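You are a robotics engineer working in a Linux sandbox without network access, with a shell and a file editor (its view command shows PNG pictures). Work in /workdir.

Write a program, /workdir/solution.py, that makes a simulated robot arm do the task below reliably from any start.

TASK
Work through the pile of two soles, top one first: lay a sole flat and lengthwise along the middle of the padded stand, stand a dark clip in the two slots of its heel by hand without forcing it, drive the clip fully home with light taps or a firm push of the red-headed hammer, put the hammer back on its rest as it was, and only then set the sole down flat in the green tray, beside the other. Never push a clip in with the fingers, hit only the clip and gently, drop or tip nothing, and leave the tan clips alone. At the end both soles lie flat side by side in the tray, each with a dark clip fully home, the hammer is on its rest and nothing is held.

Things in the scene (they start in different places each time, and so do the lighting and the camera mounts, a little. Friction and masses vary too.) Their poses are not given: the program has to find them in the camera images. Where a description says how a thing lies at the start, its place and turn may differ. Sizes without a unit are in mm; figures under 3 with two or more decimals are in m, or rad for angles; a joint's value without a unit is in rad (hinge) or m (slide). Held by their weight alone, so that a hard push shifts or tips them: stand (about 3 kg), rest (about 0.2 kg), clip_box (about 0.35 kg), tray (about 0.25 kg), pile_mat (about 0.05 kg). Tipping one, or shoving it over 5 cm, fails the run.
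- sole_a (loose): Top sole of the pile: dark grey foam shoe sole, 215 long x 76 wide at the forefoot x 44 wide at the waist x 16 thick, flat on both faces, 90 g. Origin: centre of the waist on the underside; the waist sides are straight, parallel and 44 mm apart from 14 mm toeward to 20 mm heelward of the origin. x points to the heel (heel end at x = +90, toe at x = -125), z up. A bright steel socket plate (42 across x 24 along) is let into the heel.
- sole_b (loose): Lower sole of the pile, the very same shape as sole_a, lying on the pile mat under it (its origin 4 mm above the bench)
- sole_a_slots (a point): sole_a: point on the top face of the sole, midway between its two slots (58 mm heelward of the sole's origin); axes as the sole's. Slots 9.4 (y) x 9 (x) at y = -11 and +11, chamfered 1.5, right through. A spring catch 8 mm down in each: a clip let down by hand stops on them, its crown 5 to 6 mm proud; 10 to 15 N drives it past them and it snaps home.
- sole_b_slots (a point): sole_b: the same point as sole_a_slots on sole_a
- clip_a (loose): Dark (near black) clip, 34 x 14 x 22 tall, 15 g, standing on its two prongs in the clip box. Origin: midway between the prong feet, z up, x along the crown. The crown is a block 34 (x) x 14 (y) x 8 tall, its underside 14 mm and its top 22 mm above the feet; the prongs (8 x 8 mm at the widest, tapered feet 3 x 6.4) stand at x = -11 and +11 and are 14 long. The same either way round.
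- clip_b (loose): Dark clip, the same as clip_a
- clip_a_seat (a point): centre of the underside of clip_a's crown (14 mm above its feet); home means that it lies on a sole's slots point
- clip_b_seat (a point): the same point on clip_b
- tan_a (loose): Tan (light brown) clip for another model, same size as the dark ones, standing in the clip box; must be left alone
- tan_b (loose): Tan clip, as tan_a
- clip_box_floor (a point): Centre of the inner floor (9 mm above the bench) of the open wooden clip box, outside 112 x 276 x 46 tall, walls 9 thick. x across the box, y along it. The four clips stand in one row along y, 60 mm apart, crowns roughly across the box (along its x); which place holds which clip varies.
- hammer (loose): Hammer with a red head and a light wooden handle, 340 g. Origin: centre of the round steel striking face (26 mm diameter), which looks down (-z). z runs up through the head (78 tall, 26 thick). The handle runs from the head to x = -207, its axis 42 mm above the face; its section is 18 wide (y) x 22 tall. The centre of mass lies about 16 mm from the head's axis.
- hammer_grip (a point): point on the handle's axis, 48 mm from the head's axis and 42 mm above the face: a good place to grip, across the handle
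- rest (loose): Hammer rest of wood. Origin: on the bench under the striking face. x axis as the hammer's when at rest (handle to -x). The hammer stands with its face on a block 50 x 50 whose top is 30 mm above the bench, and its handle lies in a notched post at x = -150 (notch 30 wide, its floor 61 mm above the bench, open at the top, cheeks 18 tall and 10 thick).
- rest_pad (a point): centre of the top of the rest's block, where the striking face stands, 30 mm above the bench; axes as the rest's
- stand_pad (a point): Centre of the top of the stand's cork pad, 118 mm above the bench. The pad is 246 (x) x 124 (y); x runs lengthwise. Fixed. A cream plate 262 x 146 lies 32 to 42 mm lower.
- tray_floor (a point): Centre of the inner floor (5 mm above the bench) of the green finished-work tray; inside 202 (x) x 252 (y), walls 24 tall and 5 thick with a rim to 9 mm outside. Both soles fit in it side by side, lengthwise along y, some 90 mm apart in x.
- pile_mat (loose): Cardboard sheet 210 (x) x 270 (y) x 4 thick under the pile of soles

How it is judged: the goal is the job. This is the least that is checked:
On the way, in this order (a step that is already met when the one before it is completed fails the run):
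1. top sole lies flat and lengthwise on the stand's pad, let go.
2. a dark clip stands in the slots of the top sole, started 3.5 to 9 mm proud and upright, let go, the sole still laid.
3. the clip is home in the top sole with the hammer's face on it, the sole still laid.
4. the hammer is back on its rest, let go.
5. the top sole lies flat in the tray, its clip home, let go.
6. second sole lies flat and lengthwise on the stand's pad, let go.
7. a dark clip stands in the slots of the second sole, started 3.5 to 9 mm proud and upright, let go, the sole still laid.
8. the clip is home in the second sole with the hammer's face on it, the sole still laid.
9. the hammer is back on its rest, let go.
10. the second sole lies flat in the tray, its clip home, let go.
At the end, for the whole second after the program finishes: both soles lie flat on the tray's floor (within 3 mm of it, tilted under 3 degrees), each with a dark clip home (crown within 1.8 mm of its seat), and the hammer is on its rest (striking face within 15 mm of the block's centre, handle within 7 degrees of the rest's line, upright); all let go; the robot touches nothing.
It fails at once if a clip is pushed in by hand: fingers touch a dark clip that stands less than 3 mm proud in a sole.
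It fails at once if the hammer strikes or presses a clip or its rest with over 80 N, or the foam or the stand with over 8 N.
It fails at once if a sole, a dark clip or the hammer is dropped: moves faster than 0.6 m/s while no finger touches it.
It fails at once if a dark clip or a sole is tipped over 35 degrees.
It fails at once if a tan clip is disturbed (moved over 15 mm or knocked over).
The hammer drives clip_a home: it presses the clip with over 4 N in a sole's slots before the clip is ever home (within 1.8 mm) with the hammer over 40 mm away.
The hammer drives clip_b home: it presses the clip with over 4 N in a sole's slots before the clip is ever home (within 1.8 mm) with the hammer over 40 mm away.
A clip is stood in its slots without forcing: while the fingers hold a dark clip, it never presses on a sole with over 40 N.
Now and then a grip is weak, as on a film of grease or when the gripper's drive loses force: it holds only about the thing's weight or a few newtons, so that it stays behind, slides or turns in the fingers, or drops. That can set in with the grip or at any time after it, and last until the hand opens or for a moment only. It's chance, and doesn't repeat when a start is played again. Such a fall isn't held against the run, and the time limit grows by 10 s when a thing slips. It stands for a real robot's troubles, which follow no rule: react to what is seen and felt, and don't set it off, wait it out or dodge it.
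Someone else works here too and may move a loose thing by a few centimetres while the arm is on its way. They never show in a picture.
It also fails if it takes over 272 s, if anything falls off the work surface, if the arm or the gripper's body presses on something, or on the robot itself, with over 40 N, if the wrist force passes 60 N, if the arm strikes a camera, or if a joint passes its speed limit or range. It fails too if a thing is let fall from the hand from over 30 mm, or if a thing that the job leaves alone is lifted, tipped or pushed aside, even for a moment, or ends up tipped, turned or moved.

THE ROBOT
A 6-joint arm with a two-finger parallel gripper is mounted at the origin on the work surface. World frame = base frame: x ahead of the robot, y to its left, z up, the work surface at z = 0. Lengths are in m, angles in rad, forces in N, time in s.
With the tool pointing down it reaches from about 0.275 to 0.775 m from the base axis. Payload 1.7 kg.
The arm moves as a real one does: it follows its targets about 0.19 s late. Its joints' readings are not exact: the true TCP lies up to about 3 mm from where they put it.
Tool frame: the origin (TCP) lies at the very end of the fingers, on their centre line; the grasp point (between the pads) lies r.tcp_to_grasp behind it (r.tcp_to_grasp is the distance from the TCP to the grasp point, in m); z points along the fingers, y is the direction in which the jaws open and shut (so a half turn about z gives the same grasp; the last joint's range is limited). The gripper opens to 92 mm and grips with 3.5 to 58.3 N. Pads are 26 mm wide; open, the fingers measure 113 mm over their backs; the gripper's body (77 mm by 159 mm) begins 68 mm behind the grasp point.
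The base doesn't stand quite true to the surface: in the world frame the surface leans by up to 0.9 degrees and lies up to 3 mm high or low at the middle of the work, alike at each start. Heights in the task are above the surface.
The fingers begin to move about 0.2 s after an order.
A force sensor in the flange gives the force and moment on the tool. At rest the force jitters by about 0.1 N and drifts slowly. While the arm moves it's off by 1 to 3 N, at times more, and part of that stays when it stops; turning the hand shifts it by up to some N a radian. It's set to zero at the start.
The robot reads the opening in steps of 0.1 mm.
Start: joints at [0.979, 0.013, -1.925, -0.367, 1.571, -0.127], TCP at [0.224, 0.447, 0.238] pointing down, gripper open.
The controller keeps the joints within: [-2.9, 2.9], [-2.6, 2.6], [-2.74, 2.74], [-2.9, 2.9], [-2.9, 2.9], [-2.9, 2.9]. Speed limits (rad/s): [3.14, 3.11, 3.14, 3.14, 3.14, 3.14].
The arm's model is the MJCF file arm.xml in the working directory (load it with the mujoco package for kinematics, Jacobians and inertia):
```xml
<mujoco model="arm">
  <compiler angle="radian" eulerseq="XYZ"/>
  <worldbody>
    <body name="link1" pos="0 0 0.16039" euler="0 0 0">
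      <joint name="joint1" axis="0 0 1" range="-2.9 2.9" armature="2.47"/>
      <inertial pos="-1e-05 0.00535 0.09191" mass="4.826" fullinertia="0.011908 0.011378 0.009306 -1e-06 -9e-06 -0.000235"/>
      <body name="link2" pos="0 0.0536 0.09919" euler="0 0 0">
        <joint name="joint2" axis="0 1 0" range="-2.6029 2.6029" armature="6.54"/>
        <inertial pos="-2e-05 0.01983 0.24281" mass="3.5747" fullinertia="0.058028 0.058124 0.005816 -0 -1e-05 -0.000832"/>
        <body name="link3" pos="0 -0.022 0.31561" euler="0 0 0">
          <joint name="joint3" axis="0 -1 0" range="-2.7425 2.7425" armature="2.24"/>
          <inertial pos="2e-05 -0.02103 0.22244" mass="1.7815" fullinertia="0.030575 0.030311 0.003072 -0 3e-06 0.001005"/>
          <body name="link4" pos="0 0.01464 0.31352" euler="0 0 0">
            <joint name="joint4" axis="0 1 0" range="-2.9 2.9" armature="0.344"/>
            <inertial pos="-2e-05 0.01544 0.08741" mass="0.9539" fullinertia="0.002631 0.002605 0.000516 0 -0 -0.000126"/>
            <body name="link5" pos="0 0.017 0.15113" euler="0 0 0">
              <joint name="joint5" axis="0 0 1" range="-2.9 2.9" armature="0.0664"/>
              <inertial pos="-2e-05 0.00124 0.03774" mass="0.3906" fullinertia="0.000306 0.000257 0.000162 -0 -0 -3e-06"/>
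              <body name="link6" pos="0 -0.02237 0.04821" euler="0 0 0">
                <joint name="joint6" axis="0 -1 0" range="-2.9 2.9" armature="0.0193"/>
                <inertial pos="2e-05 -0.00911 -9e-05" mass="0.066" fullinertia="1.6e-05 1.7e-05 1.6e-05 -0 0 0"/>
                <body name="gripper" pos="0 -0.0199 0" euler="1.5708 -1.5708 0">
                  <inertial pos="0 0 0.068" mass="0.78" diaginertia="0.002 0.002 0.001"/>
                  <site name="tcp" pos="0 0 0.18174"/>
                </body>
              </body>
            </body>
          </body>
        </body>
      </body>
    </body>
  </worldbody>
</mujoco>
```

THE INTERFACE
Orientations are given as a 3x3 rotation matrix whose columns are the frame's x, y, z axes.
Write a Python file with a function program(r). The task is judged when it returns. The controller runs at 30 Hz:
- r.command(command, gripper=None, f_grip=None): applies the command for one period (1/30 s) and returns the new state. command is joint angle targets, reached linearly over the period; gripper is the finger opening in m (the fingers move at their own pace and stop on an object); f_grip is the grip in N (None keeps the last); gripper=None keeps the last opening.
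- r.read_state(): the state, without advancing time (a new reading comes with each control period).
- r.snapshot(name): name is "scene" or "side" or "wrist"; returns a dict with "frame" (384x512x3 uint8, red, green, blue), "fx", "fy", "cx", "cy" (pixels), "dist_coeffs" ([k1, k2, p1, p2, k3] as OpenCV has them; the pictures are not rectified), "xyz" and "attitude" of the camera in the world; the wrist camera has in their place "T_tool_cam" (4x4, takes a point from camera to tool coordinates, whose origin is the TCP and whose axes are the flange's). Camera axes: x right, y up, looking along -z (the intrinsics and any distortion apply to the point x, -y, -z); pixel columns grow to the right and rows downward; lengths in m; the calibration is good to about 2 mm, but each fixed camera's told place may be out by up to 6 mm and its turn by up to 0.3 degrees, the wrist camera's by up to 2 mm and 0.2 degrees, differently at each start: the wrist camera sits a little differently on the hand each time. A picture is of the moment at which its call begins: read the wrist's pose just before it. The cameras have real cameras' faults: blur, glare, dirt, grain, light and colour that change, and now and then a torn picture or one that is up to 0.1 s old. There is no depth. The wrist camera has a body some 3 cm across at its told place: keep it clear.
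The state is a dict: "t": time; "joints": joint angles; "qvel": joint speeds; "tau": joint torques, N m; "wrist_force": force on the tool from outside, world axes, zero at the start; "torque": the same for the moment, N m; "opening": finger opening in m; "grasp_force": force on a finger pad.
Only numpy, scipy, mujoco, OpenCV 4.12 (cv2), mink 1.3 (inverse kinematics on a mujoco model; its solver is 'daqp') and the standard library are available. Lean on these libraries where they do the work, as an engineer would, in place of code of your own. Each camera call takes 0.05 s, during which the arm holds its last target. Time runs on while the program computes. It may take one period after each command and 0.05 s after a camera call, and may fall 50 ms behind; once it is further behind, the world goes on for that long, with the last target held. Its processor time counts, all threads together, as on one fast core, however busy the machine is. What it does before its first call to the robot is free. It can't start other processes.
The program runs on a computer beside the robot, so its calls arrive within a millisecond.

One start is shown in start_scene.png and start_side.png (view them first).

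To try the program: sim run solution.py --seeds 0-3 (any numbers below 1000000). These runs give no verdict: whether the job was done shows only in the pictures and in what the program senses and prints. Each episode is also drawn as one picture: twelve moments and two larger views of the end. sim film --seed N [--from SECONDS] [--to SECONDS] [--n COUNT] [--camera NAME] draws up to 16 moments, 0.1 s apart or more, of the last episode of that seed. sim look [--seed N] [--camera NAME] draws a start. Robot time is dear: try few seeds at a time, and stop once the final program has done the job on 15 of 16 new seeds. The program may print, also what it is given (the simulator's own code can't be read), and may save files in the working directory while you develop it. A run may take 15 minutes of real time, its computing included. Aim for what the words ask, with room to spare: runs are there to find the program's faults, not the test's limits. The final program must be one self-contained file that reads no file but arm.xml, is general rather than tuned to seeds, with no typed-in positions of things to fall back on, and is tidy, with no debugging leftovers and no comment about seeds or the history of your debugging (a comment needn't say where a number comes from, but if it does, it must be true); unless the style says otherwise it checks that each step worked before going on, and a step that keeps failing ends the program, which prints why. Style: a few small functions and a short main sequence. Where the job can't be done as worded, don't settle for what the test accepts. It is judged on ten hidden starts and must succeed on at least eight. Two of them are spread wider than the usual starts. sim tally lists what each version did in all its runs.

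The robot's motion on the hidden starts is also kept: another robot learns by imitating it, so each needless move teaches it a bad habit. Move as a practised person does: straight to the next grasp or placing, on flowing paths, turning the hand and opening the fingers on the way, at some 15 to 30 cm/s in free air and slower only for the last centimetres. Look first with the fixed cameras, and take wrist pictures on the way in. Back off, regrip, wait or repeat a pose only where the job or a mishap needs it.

```bash
cd /workdir && ls -la && cat arm.xml && sim --help; nproc; python3 --version
```

View /workdir/start_scene.png

View /workdir/start_side.png

```text
total 552
drwxr-xr-x  3 agent agent   4096 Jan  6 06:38 .
drwxr-xr-x 23 root  root    4096 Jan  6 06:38 ..
-rw-r--r--  1 agent agent   2080 Jan  1  1970 arm.xml
drwxr-xr-x  2 agent agent   4096 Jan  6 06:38 pics
-rw-r--r--  1 agent agent 274010 Jan  1  1970 start_scene.png
-rw-r--r--  1 agent agent 272622 Jan  1  1970 start_side.png
<mujoco model="arm">
  <compiler angle="radian" eulerseq="XYZ"/>
  <worldbody>
    <body name="link1" pos="0 0 0.16039" euler="0 0 0">
      <joint name="joint1" axis="0 0 1" range="-2.9 2.9" armature="2.47"/>
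      <inertial pos="-1e-05 0.00535 0.09191" mass="4.826" fullinertia="0.011908 0.011378 0.009306 -1e-06 -9e-06 -0.000235"/>
      <body name="link2" pos="0 0.0536 0.09919" euler="0 0 0">
        <joint name="joint2" axis="0 1 0" range="-2.6029 2.6029" armature="6.54"/>
        <inertial pos="-2e-05 0.01983 0.24281" mass="3.5747" fullinertia="0.058028 0.058124 0.005816 -0 -1e-05 -0.000832"/>
        <body name="link3" pos="0 -0.022 0.31561" euler="0 0 0">
          <joint name="joint3" axis="0 -1 0" range="-2.7425 2.7425" armature="2.24"/>
          <inertial pos="2e-05 -0.02103 0.22244" mass="1.7815" fullinertia="0.030575 0.030311 0.003072 -0 3e-06 0.001005"/>
          <body name="link4" pos="0 0.01464 0.31352" euler="0 0 0">
            <joint name="joint4" axis="0 1 0" range="-2.9 2.9" armature="0.344"/>
            <inertial pos="-2e-05 0.01544 0.08741" mass="0.9539" fullinertia="0.002631 0.002605 0.000516 0 -0 -0.000126"/>
            <body name="link5" pos="0 0.017 0.15113" euler="0 0 0">
              <joint name="joint5" axis="0 0 1" range="-2.9 2.9" armature="0.0664"/>
              <inertial pos="-2e-05 0.00124 0.03774" mass="0.3906" fullinertia="0.000306 0.000257 0.000162 -0 -0 -3e-06"/>
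              <body name="link6" pos="0 -0.02237 0.04821" euler="0 0 0">
                <joint name="joint6" axis="0 -1 0" range="-2.9 2.9" armature="0.0193"/>
                <inertial pos="2e-05 -0.00911 -9e-05" mass="0.066" fullinertia="1.6e-05 1.7e-05 1.6e-05 -0 0 0"/>
                <body name="gripper" pos="0 -0.0199 0" euler="1.5708 -1.5708 0">
                  <inertial pos="0 0 0.068" mass="0.78" diaginertia="0.002 0.002 0.001"/>
                  <site name="tcp" pos="0 0 0.18174"/>
                </body>
              </body>
            </body>
          </body>
        </body>
      </body>
    </body>
  </worldbody>
</mujoco>usage: sim [-h] {run,look,film,tally} ...

positional arguments:
  {run,look,film,tally}

options:
  -h, --help            show this help message and exit
4
Python 3.13.15
```

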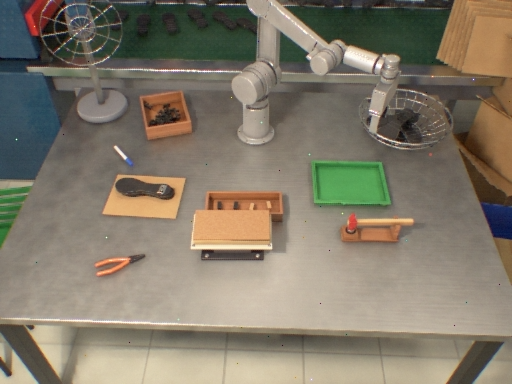

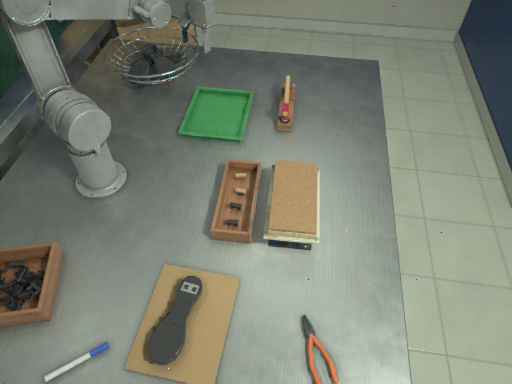

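```bash
cd /workdir && for c in run look film tally; do sim $c --help; done; ls pics; sim tally; python3 -c "import scipy, mujoco, cv2, mink, numpy; print(scipy.__version__, mujoco.__version__, cv2.__version__, numpy.__version__)"; pip list 2>/dev/null
```

```text
usage: sim run [-h] [--seeds SEEDS] [--film] program

positional arguments:
  program

options:
  -h, --help     show this help message and exit
  --seeds SEEDS
  --film
usage: sim look [-h] [--seed SEED] [--camera CAMERA]

options:
  -h, --help       show this help message and exit
  --seed SEED
  --camera CAMERA
usage: sim film [-h] [--seed SEED] [--from START] [--to STOP] [--n N]
                [--camera CAMERA]

options:
  -h, --help       show this help message and exit
  --seed SEED
  --from START
  --to STOP
  --n N
  --camera CAMERA
usage: sim tally [-h] [program]

positional arguments:
  program

options:
  -h, --help  show this help message and exit
no runs yet
1.16.1 3.10.0 4.12.0 2.3.5
```

```bash
cd /workdir && time sim look --seed 1; sim look --seed 1 --camera wrist; sim look --seed 2; ls -la pics
```

```text
picture: /workdir/pics/look_1.png
picture: /workdir/pics/look_2.png
picture: /workdir/pics/look_3.png
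total 692
drwxr-xr-x 2 agent agent   4096 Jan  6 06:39 .
drwxr-xr-x 3 agent agent   4096 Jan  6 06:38 ..
-rw-r--r-- 1 agent agent 221594 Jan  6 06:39 look_1.png
-rw-r--r-- 1 agent agent 244426 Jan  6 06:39 look_2.png
-rw-r--r-- 1 agent agent 228475 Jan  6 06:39 look_3.png

real	0m6.087s
user	0m0.038s
sys	0m0.007s
```

View /workdir/pics/look_1.png

View /workdir/pics/look_2.png

View /workdir/pics/look_3.png

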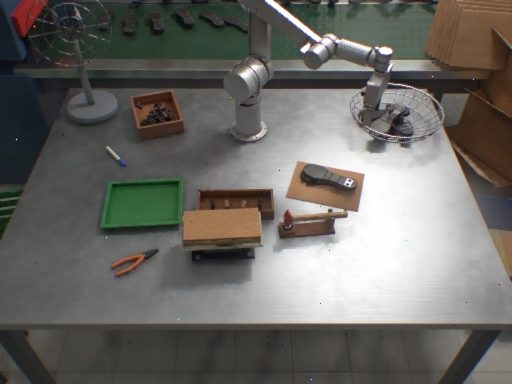

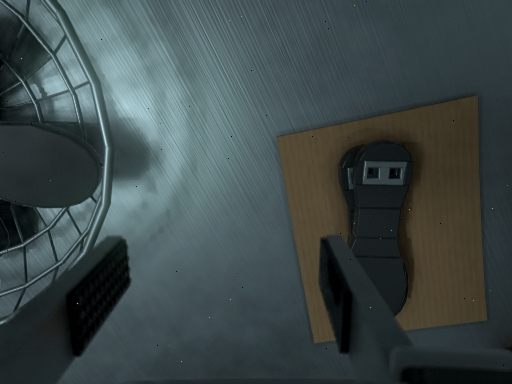

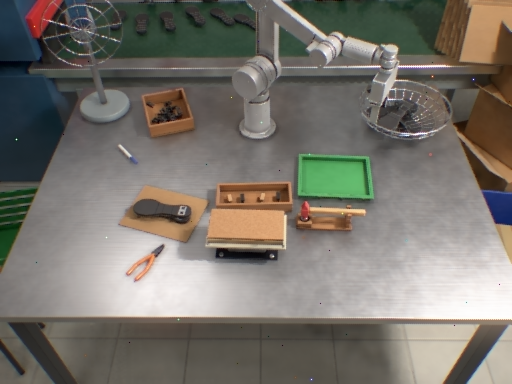

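```bash
cd /workdir && mkdir -p dev data && cat > dev/grab.py <<'E'
import pickle, numpy as np, os, hashlib, time
def program(r):
    s=r.read_state()
    d={'state':s,'g':r.tcp_to_grasp}
    for n in ('scene','side','wrist'):
        d[n]=r.snapshot(n)
    for n in ('scene','side'):
        d[n+'2']=r.snapshot(n)
    h=hashlib.md5(d['scene']['frame'].tobytes()).hexdigest()[:6]
    pickle.dump(d,open('/workdir/data/start_%s.pkl'%h,'wb'))
    print(h, os.getcwd(), [a for a in dir(r) if not a.startswith('_')], r.tcp_to_grasp)
    np.set_printoptions(precision=4,suppress=True)
    print(s)
    for n in ('scene','side','wrist'):
        print(n,{k:v for k,v in d[n].items() if k!='frame'})
E
time sim run dev/grab.py --seeds 0-1; ls data pics
```

```text
seed 0: ran (1.55 s)
  peaks (forces smoothed over 0.04 s; joint_speed as a share of its limit): {'wrist_N': 0.03, 'joint_speed': 0.0}
  printed:
    8f333b /workdir ['MotionError', 'command', 'read_state', 'snapshot', 'tcp_to_grasp'] 0.0115
    {'t': 0.0, 'joints': array([ 0.9792,  0.0133, -1.926 , -0.3672,  1.5708, -0.1268]), 'qvel': array([ 0.0007, -0.0004, -0.0013, -0.0001, -0.001 ,  0.    ]), 'tau': array([  0.1553, -13.3244,  15.493 ,  -3.2063,  -0.005 ,   0.0152]), 'wrist_force': array([0., 0., 0.]), 'torque': array([-0.    , -0.0004,  0.0003]), 'grasp_force': 0.0, 'opening': 0.09190999999999999}
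    scene {'fx': 487.44, 'fy': 487.44, 'cx': 253.5, 'cy': 199.82, 'dist_coeffs': array([0.0073, 0.    , 0.    , 0.    , 0.    ]), 'xyz': array([1.6531, 0.0396, 1.3527]), 'attitude': array([[-0.021 , -0.7357,  0.6769],
           [ 0.9998, -0.0165,  0.013 ],
           [ 0.0016,  0.6771,  0.7359]])}
    side {'fx': 391.672, 'fy': 391.672, 'cx': 253.02800000000002, 'cy': 173.652, 'dist_coeffs': array([0., 0., 0., 0., 0.]), 'xyz': array([ 0.6169, -0.7398,  0.9473]), 'attitude': array([[ 0.9869, -0.1294,  0.0965],
           [ 0.1609,  0.741 , -0.652 ],
           [ 0.0129,  0.6589,  0.7521]])}
    wrist {'fx': 359.016, 'fy': 359.016, 'cx': 260.62, 'cy': 196.228, 'dist_coeffs': array([0.1139, 0.    , 0.    , 0.    , 0.    ]), 'T_tool_cam': array([[ 0.0002,  0.9613,  0.2755,  0.0772],
           [ 1.    , -0.0005,  0.0008,  0.0165],
           [ 0.0009,  0.2755, -0.9613, -0.1613],
           [ 0.    ,  0.    ,  0.    ,  1.    ]])}
seed 1: ran (1.55 s)
  peaks (forces smoothed over 0.04 s; joint_speed as a share of its limit): {'wrist_N': 0.03, 'joint_speed': 0.0}
  printed:
    12acb6 /workdir ['MotionError', 'command', 'read_state', 'snapshot', 'tcp_to_grasp'] 0.0115
    {'t': 0.0, 'joints': array([ 0.9792,  0.0133, -1.926 , -0.3672,  1.5708, -0.1268]), 'qvel': array([-0.0001,  0.0002, -0.0012,  0.0003,  0.0014,  0.0011]), 'tau': array([  0.1634, -13.3739,  15.5117,  -3.2007,   0.0368,   0.0352]), 'wrist_force': array([0., 0., 0.]), 'torque': array([0.0049, 0.0033, 0.0018]), 'grasp_force': 0.0, 'opening': 0.09190999999999999}
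    scene {'fx': 487.44, 'fy': 487.44, 'cx': 253.5, 'cy': 199.82, 'dist_coeffs': array([0.0073, 0.    , 0.    , 0.    , 0.    ]), 'xyz': array([1.6562, 0.018 , 1.3144]), 'attitude': array([[ 0.0021, -0.7285,  0.685 ],
           [ 1.    , -0.0006, -0.0037],
           [ 0.0031,  0.685 ,  0.7285]])}
    side {'fx': 391.672, 'fy': 391.672, 'cx': 253.02800000000002, 'cy': 173.652, 'dist_coeffs': array([0., 0., 0., 0., 0.]), 'xyz': array([ 0.6164, -0.7255,  0.9617]), 'attitude': array([[ 0.9909, -0.0944,  0.0963],
           [ 0.1344,  0.7535, -0.6436],
           [-0.0118,  0.6506,  0.7593]])}
    wrist {'fx': 359.016, 'fy': 359.016, 'cx': 260.62, 'cy': 196.228, 'dist_coeffs': array([0.1139, 0.    , 0.    , 0.    , 0.    ]), 'T_tool_cam': array([[ 0.0002,  0.9613,  0.2755,  0.0772],
           [ 1.    , -0.0005,  0.0008,  0.0165],
           [ 0.0009,  0.2755, -0.9613, -0.1613],
           [ 0.    ,  0.    ,  0.    ,  1.    ]])}
2 run
data:
start_12acb6.pkl
start_8f333b.pkl

pics:
look_1.png
look_2.png
look_3.png

real	0m16.111s
user	0m0.042s
sys	0m0.004s
```

```bash
cd /workdir && mv data/start_8f333b.pkl data/s0.pkl && mv data/start_12acb6.pkl data/s1.pkl && sed -i '/np.set_print/,$d' dev/grab.py && sim run dev/grab.py --seeds 2-13 > /tmp/o.txt; python3 - <<'E'
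import re,os
t=open('/tmp/o.txt').read()
for s,h in re.findall(r'seed (\d+):.*?printed:\s+(\w{6})',t,re.S):
    os.rename(f'/workdir/data/start_{h}.pkl',f'/workdir/data/s{s}.pkl')
import pickle,cv2,numpy as np
for cam in ('scene','side','wrist'):
    ims=[pickle.load(open(f'/workdir/data/s{s}.pkl','rb'))[cam]['frame'][...,::-1] for s in range(2,14)]
    cv2.imwrite(f'/workdir/dev/m_{cam}.png',np.vstack([np.hstack(ims[i*3:i*3+3]) for i in range(4)]))
E
ls data
```

View /workdir/dev/m_scene.png

View /workdir/dev/m_side.png

View /workdir/dev/m_wrist.png

```text
s0.pkl
s1.pkl
s10.pkl
s11.pkl
s12.pkl
s13.pkl
s2.pkl
s3.pkl
s4.pkl
s5.pkl
s6.pkl
s7.pkl
s8.pkl
s9.pkl
```

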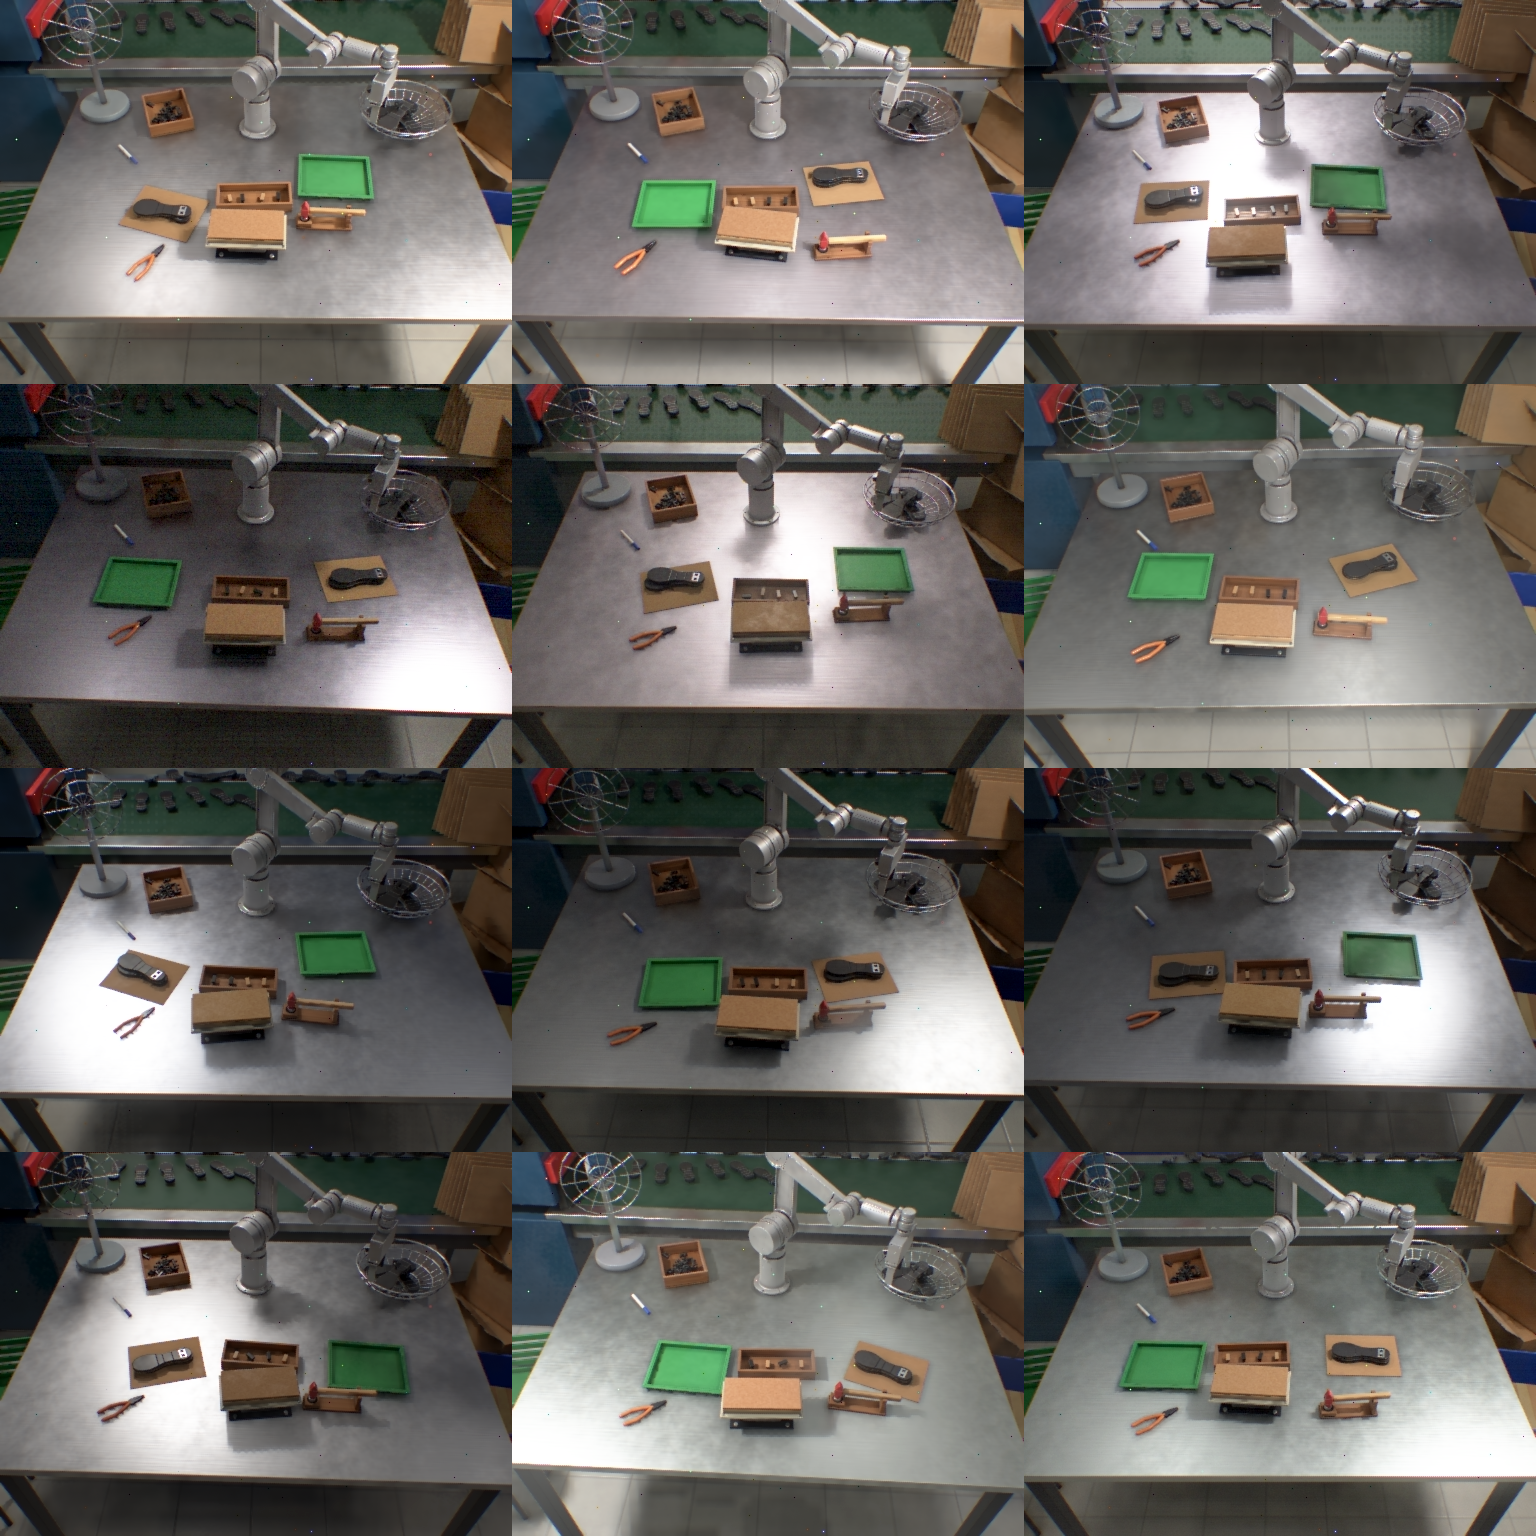

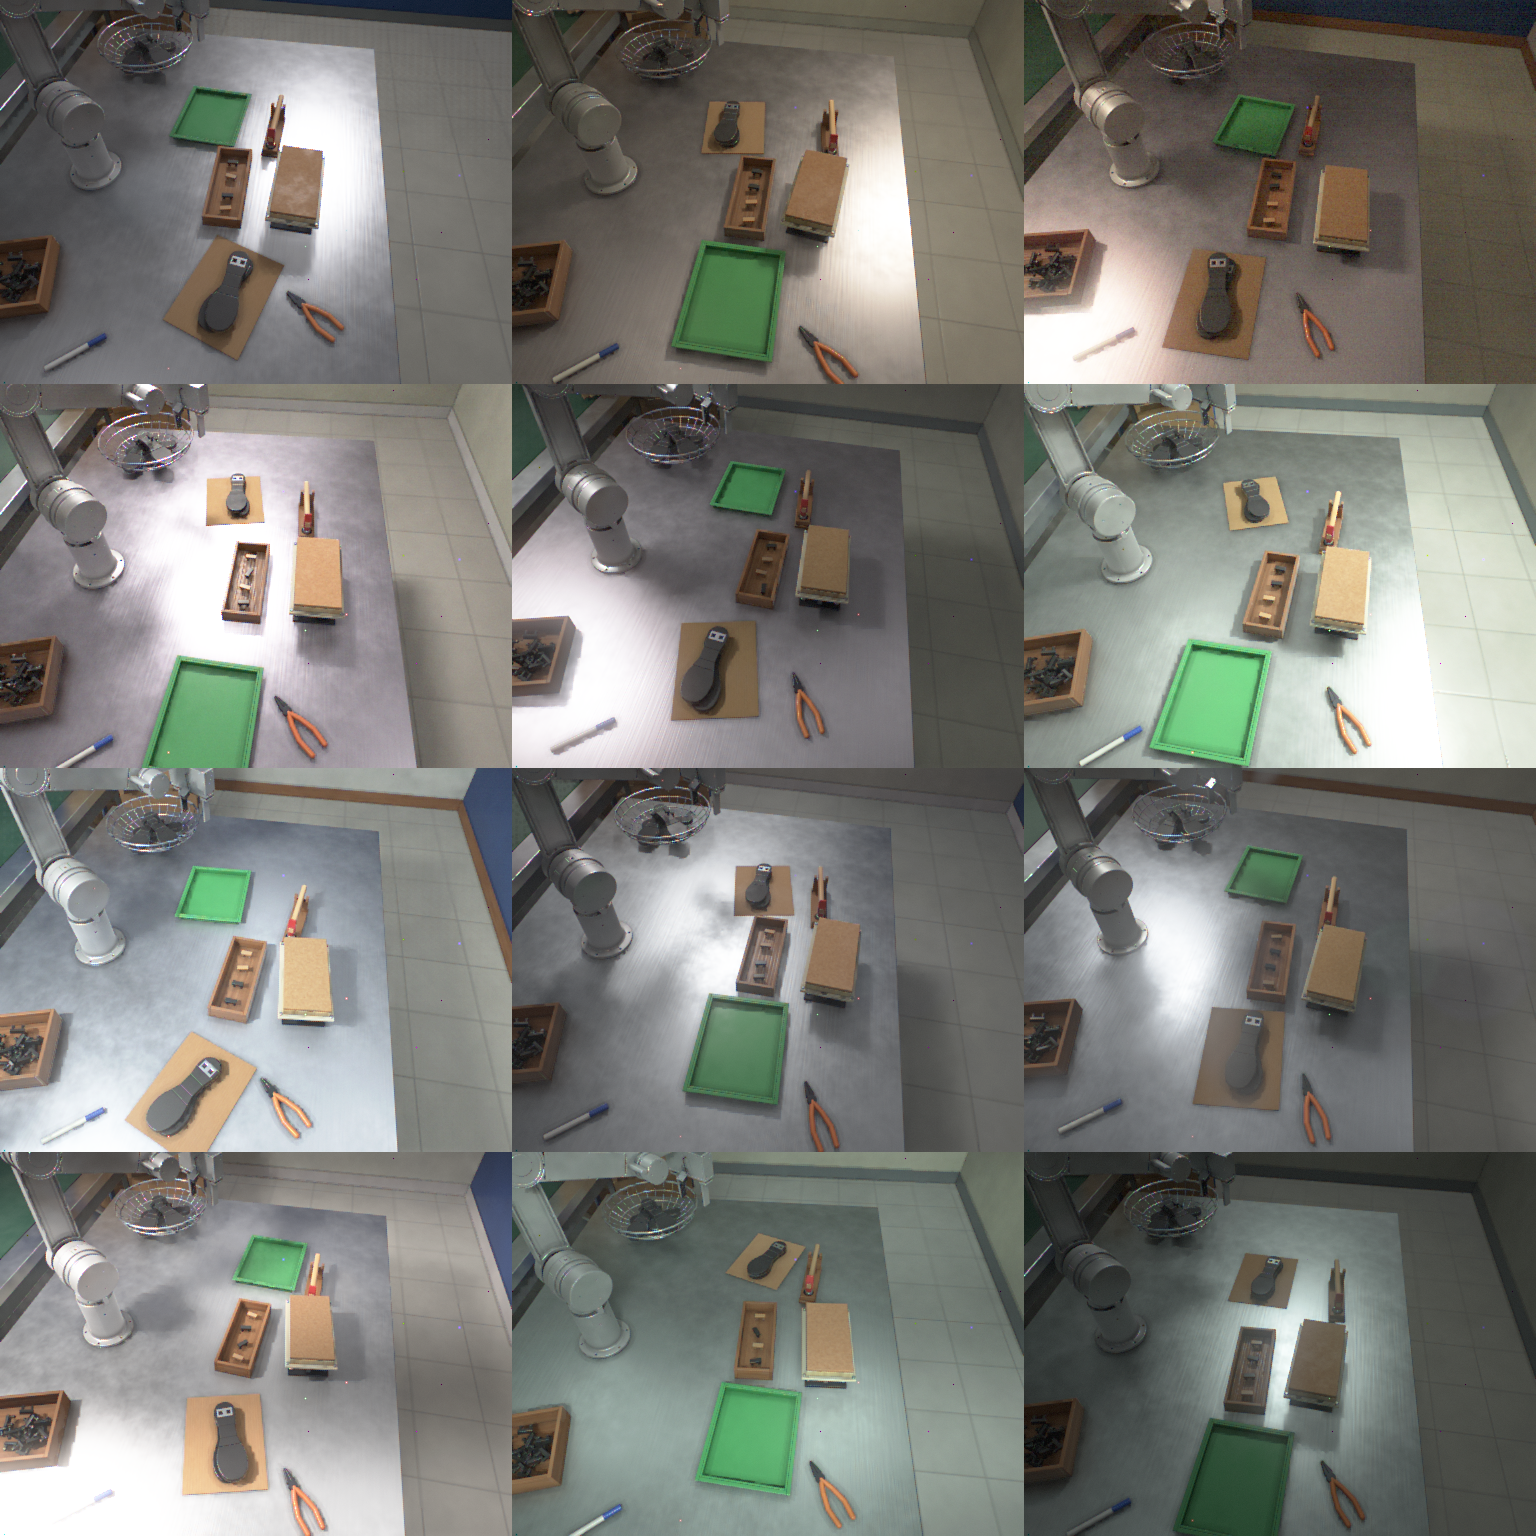

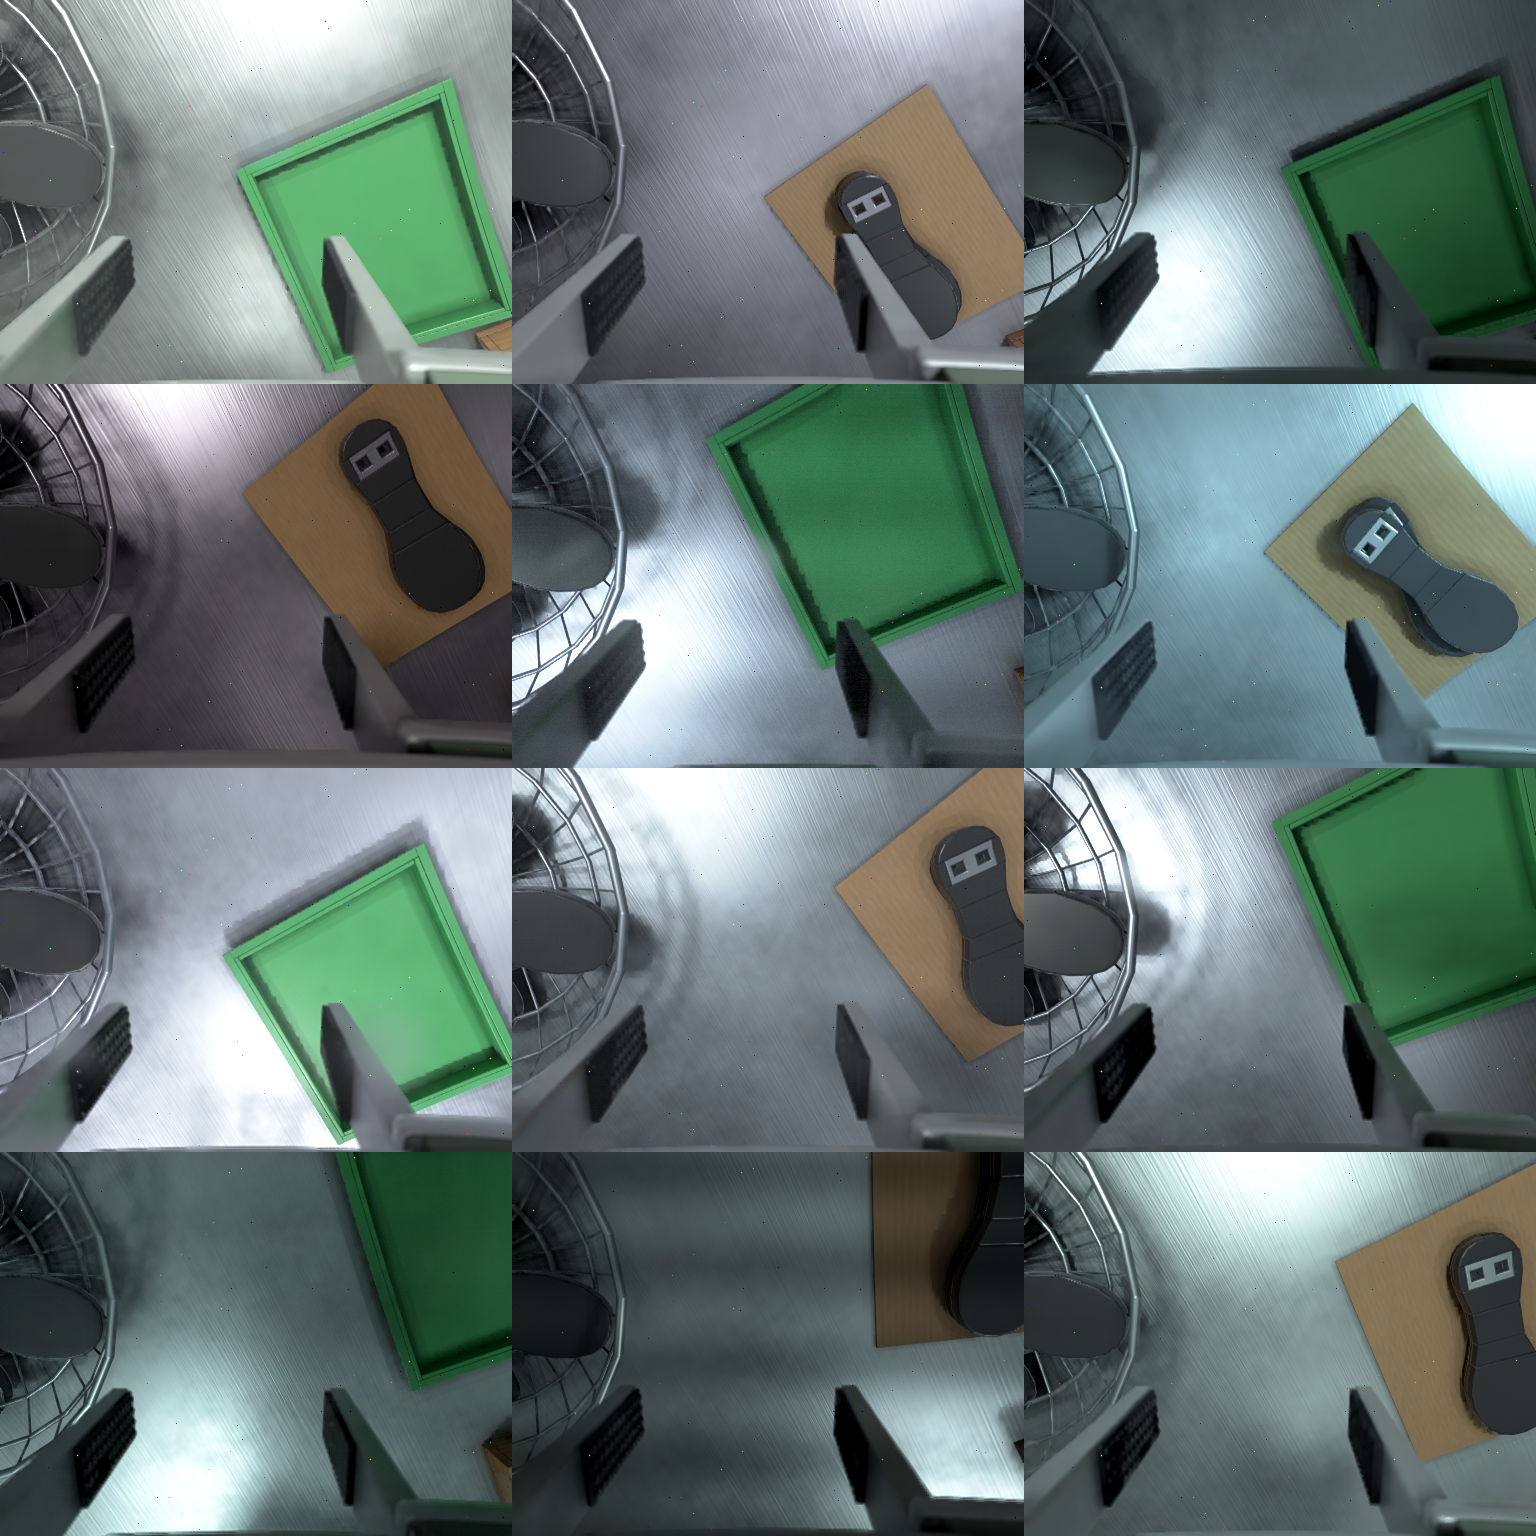

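```bash
cd /workdir && cat > dev/u.py <<'E'
import pickle, numpy as np, cv2, mujoco
np.set_printoptions(precision=4,suppress=True,linewidth=160)
M=mujoco.MjModel.from_xml_path('/workdir/arm.xml'); D=mujoco.MjData(M)
def fk(q):
    D.qpos[:]=q; mujoco.mj_kinematics(M,D); T=np.eye(4); T[:3,:3]=D.site_xmat[0].reshape(3,3); T[:3,3]=D.site_xpos[0]; return T
def camT(s,q=None):
    if 'T_tool_cam' in s: return fk(q)@s['T_tool_cam']
    T=np.eye(4); T[:3,:3]=s['attitude']; T[:3,3]=s['xyz']; return T
def proj(s,T,P):
    c=(P-T[:3,3])@T[:3,:3]; x=c[...,0]/-c[...,2]; y=c[...,1]/c[...,2]
    k=1+s['dist_coeffs'][0]*(x*x+y*y)
    return np.stack([s['fx']*x*k+s['cx'],s['fy']*y*k+s['cy']],-1)
def ortho(s,T,z,x0,x1,y0,y1,res):
    X,Y=np.meshgrid(np.arange(x0,x1,res),np.arange(y0,y1,res),indexing='ij')
    uv=proj(s,T,np.stack([X,Y,np.full_like(X,z)],-1)).astype(np.float32)
    return cv2.remap(s['frame'],uv[...,0],uv[...,1],cv2.INTER_CUBIC)
def load(i): return pickle.load(open(f'/workdir/data/s{i}.pkl','rb'))
E
cd dev && python3 - <<'E'
from u import *
d=load(0); print(fk(d['state']['joints']))
rows=[]
for i in (0,5,10,12):
    d=load(i)
    rows.append(np.hstack([ortho(d[c],camT(d[c]),0.03,0.15,0.85,-0.6,0.6,0.0015) for c in('scene','side')]))
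cv2.imwrite('o.png',np.vstack(rows)[...,::-1])
ims=[]
for i in (1,5,7,13):
    d=load(i); ims.append(ortho(d['wrist'],camT(d['wrist'],d['state']['joints']),0.036,0.25,0.5,0.15,0.5,0.0005))
cv2.imwrite('o2.png',np.vstack([np.hstack(ims[:2]),np.hstack(ims[2:])])[...,::-1])
E
```

View /workdir/dev/o.png

View /workdir/dev/o2.png

```text
[[ 0.4482  0.8939 -0.0007  0.224 ]
 [ 0.8939 -0.4482 -0.0011  0.4467]
 [-0.0013 -0.0002 -1.      0.238 ]
 [ 0.      0.      0.      1.    ]]
```

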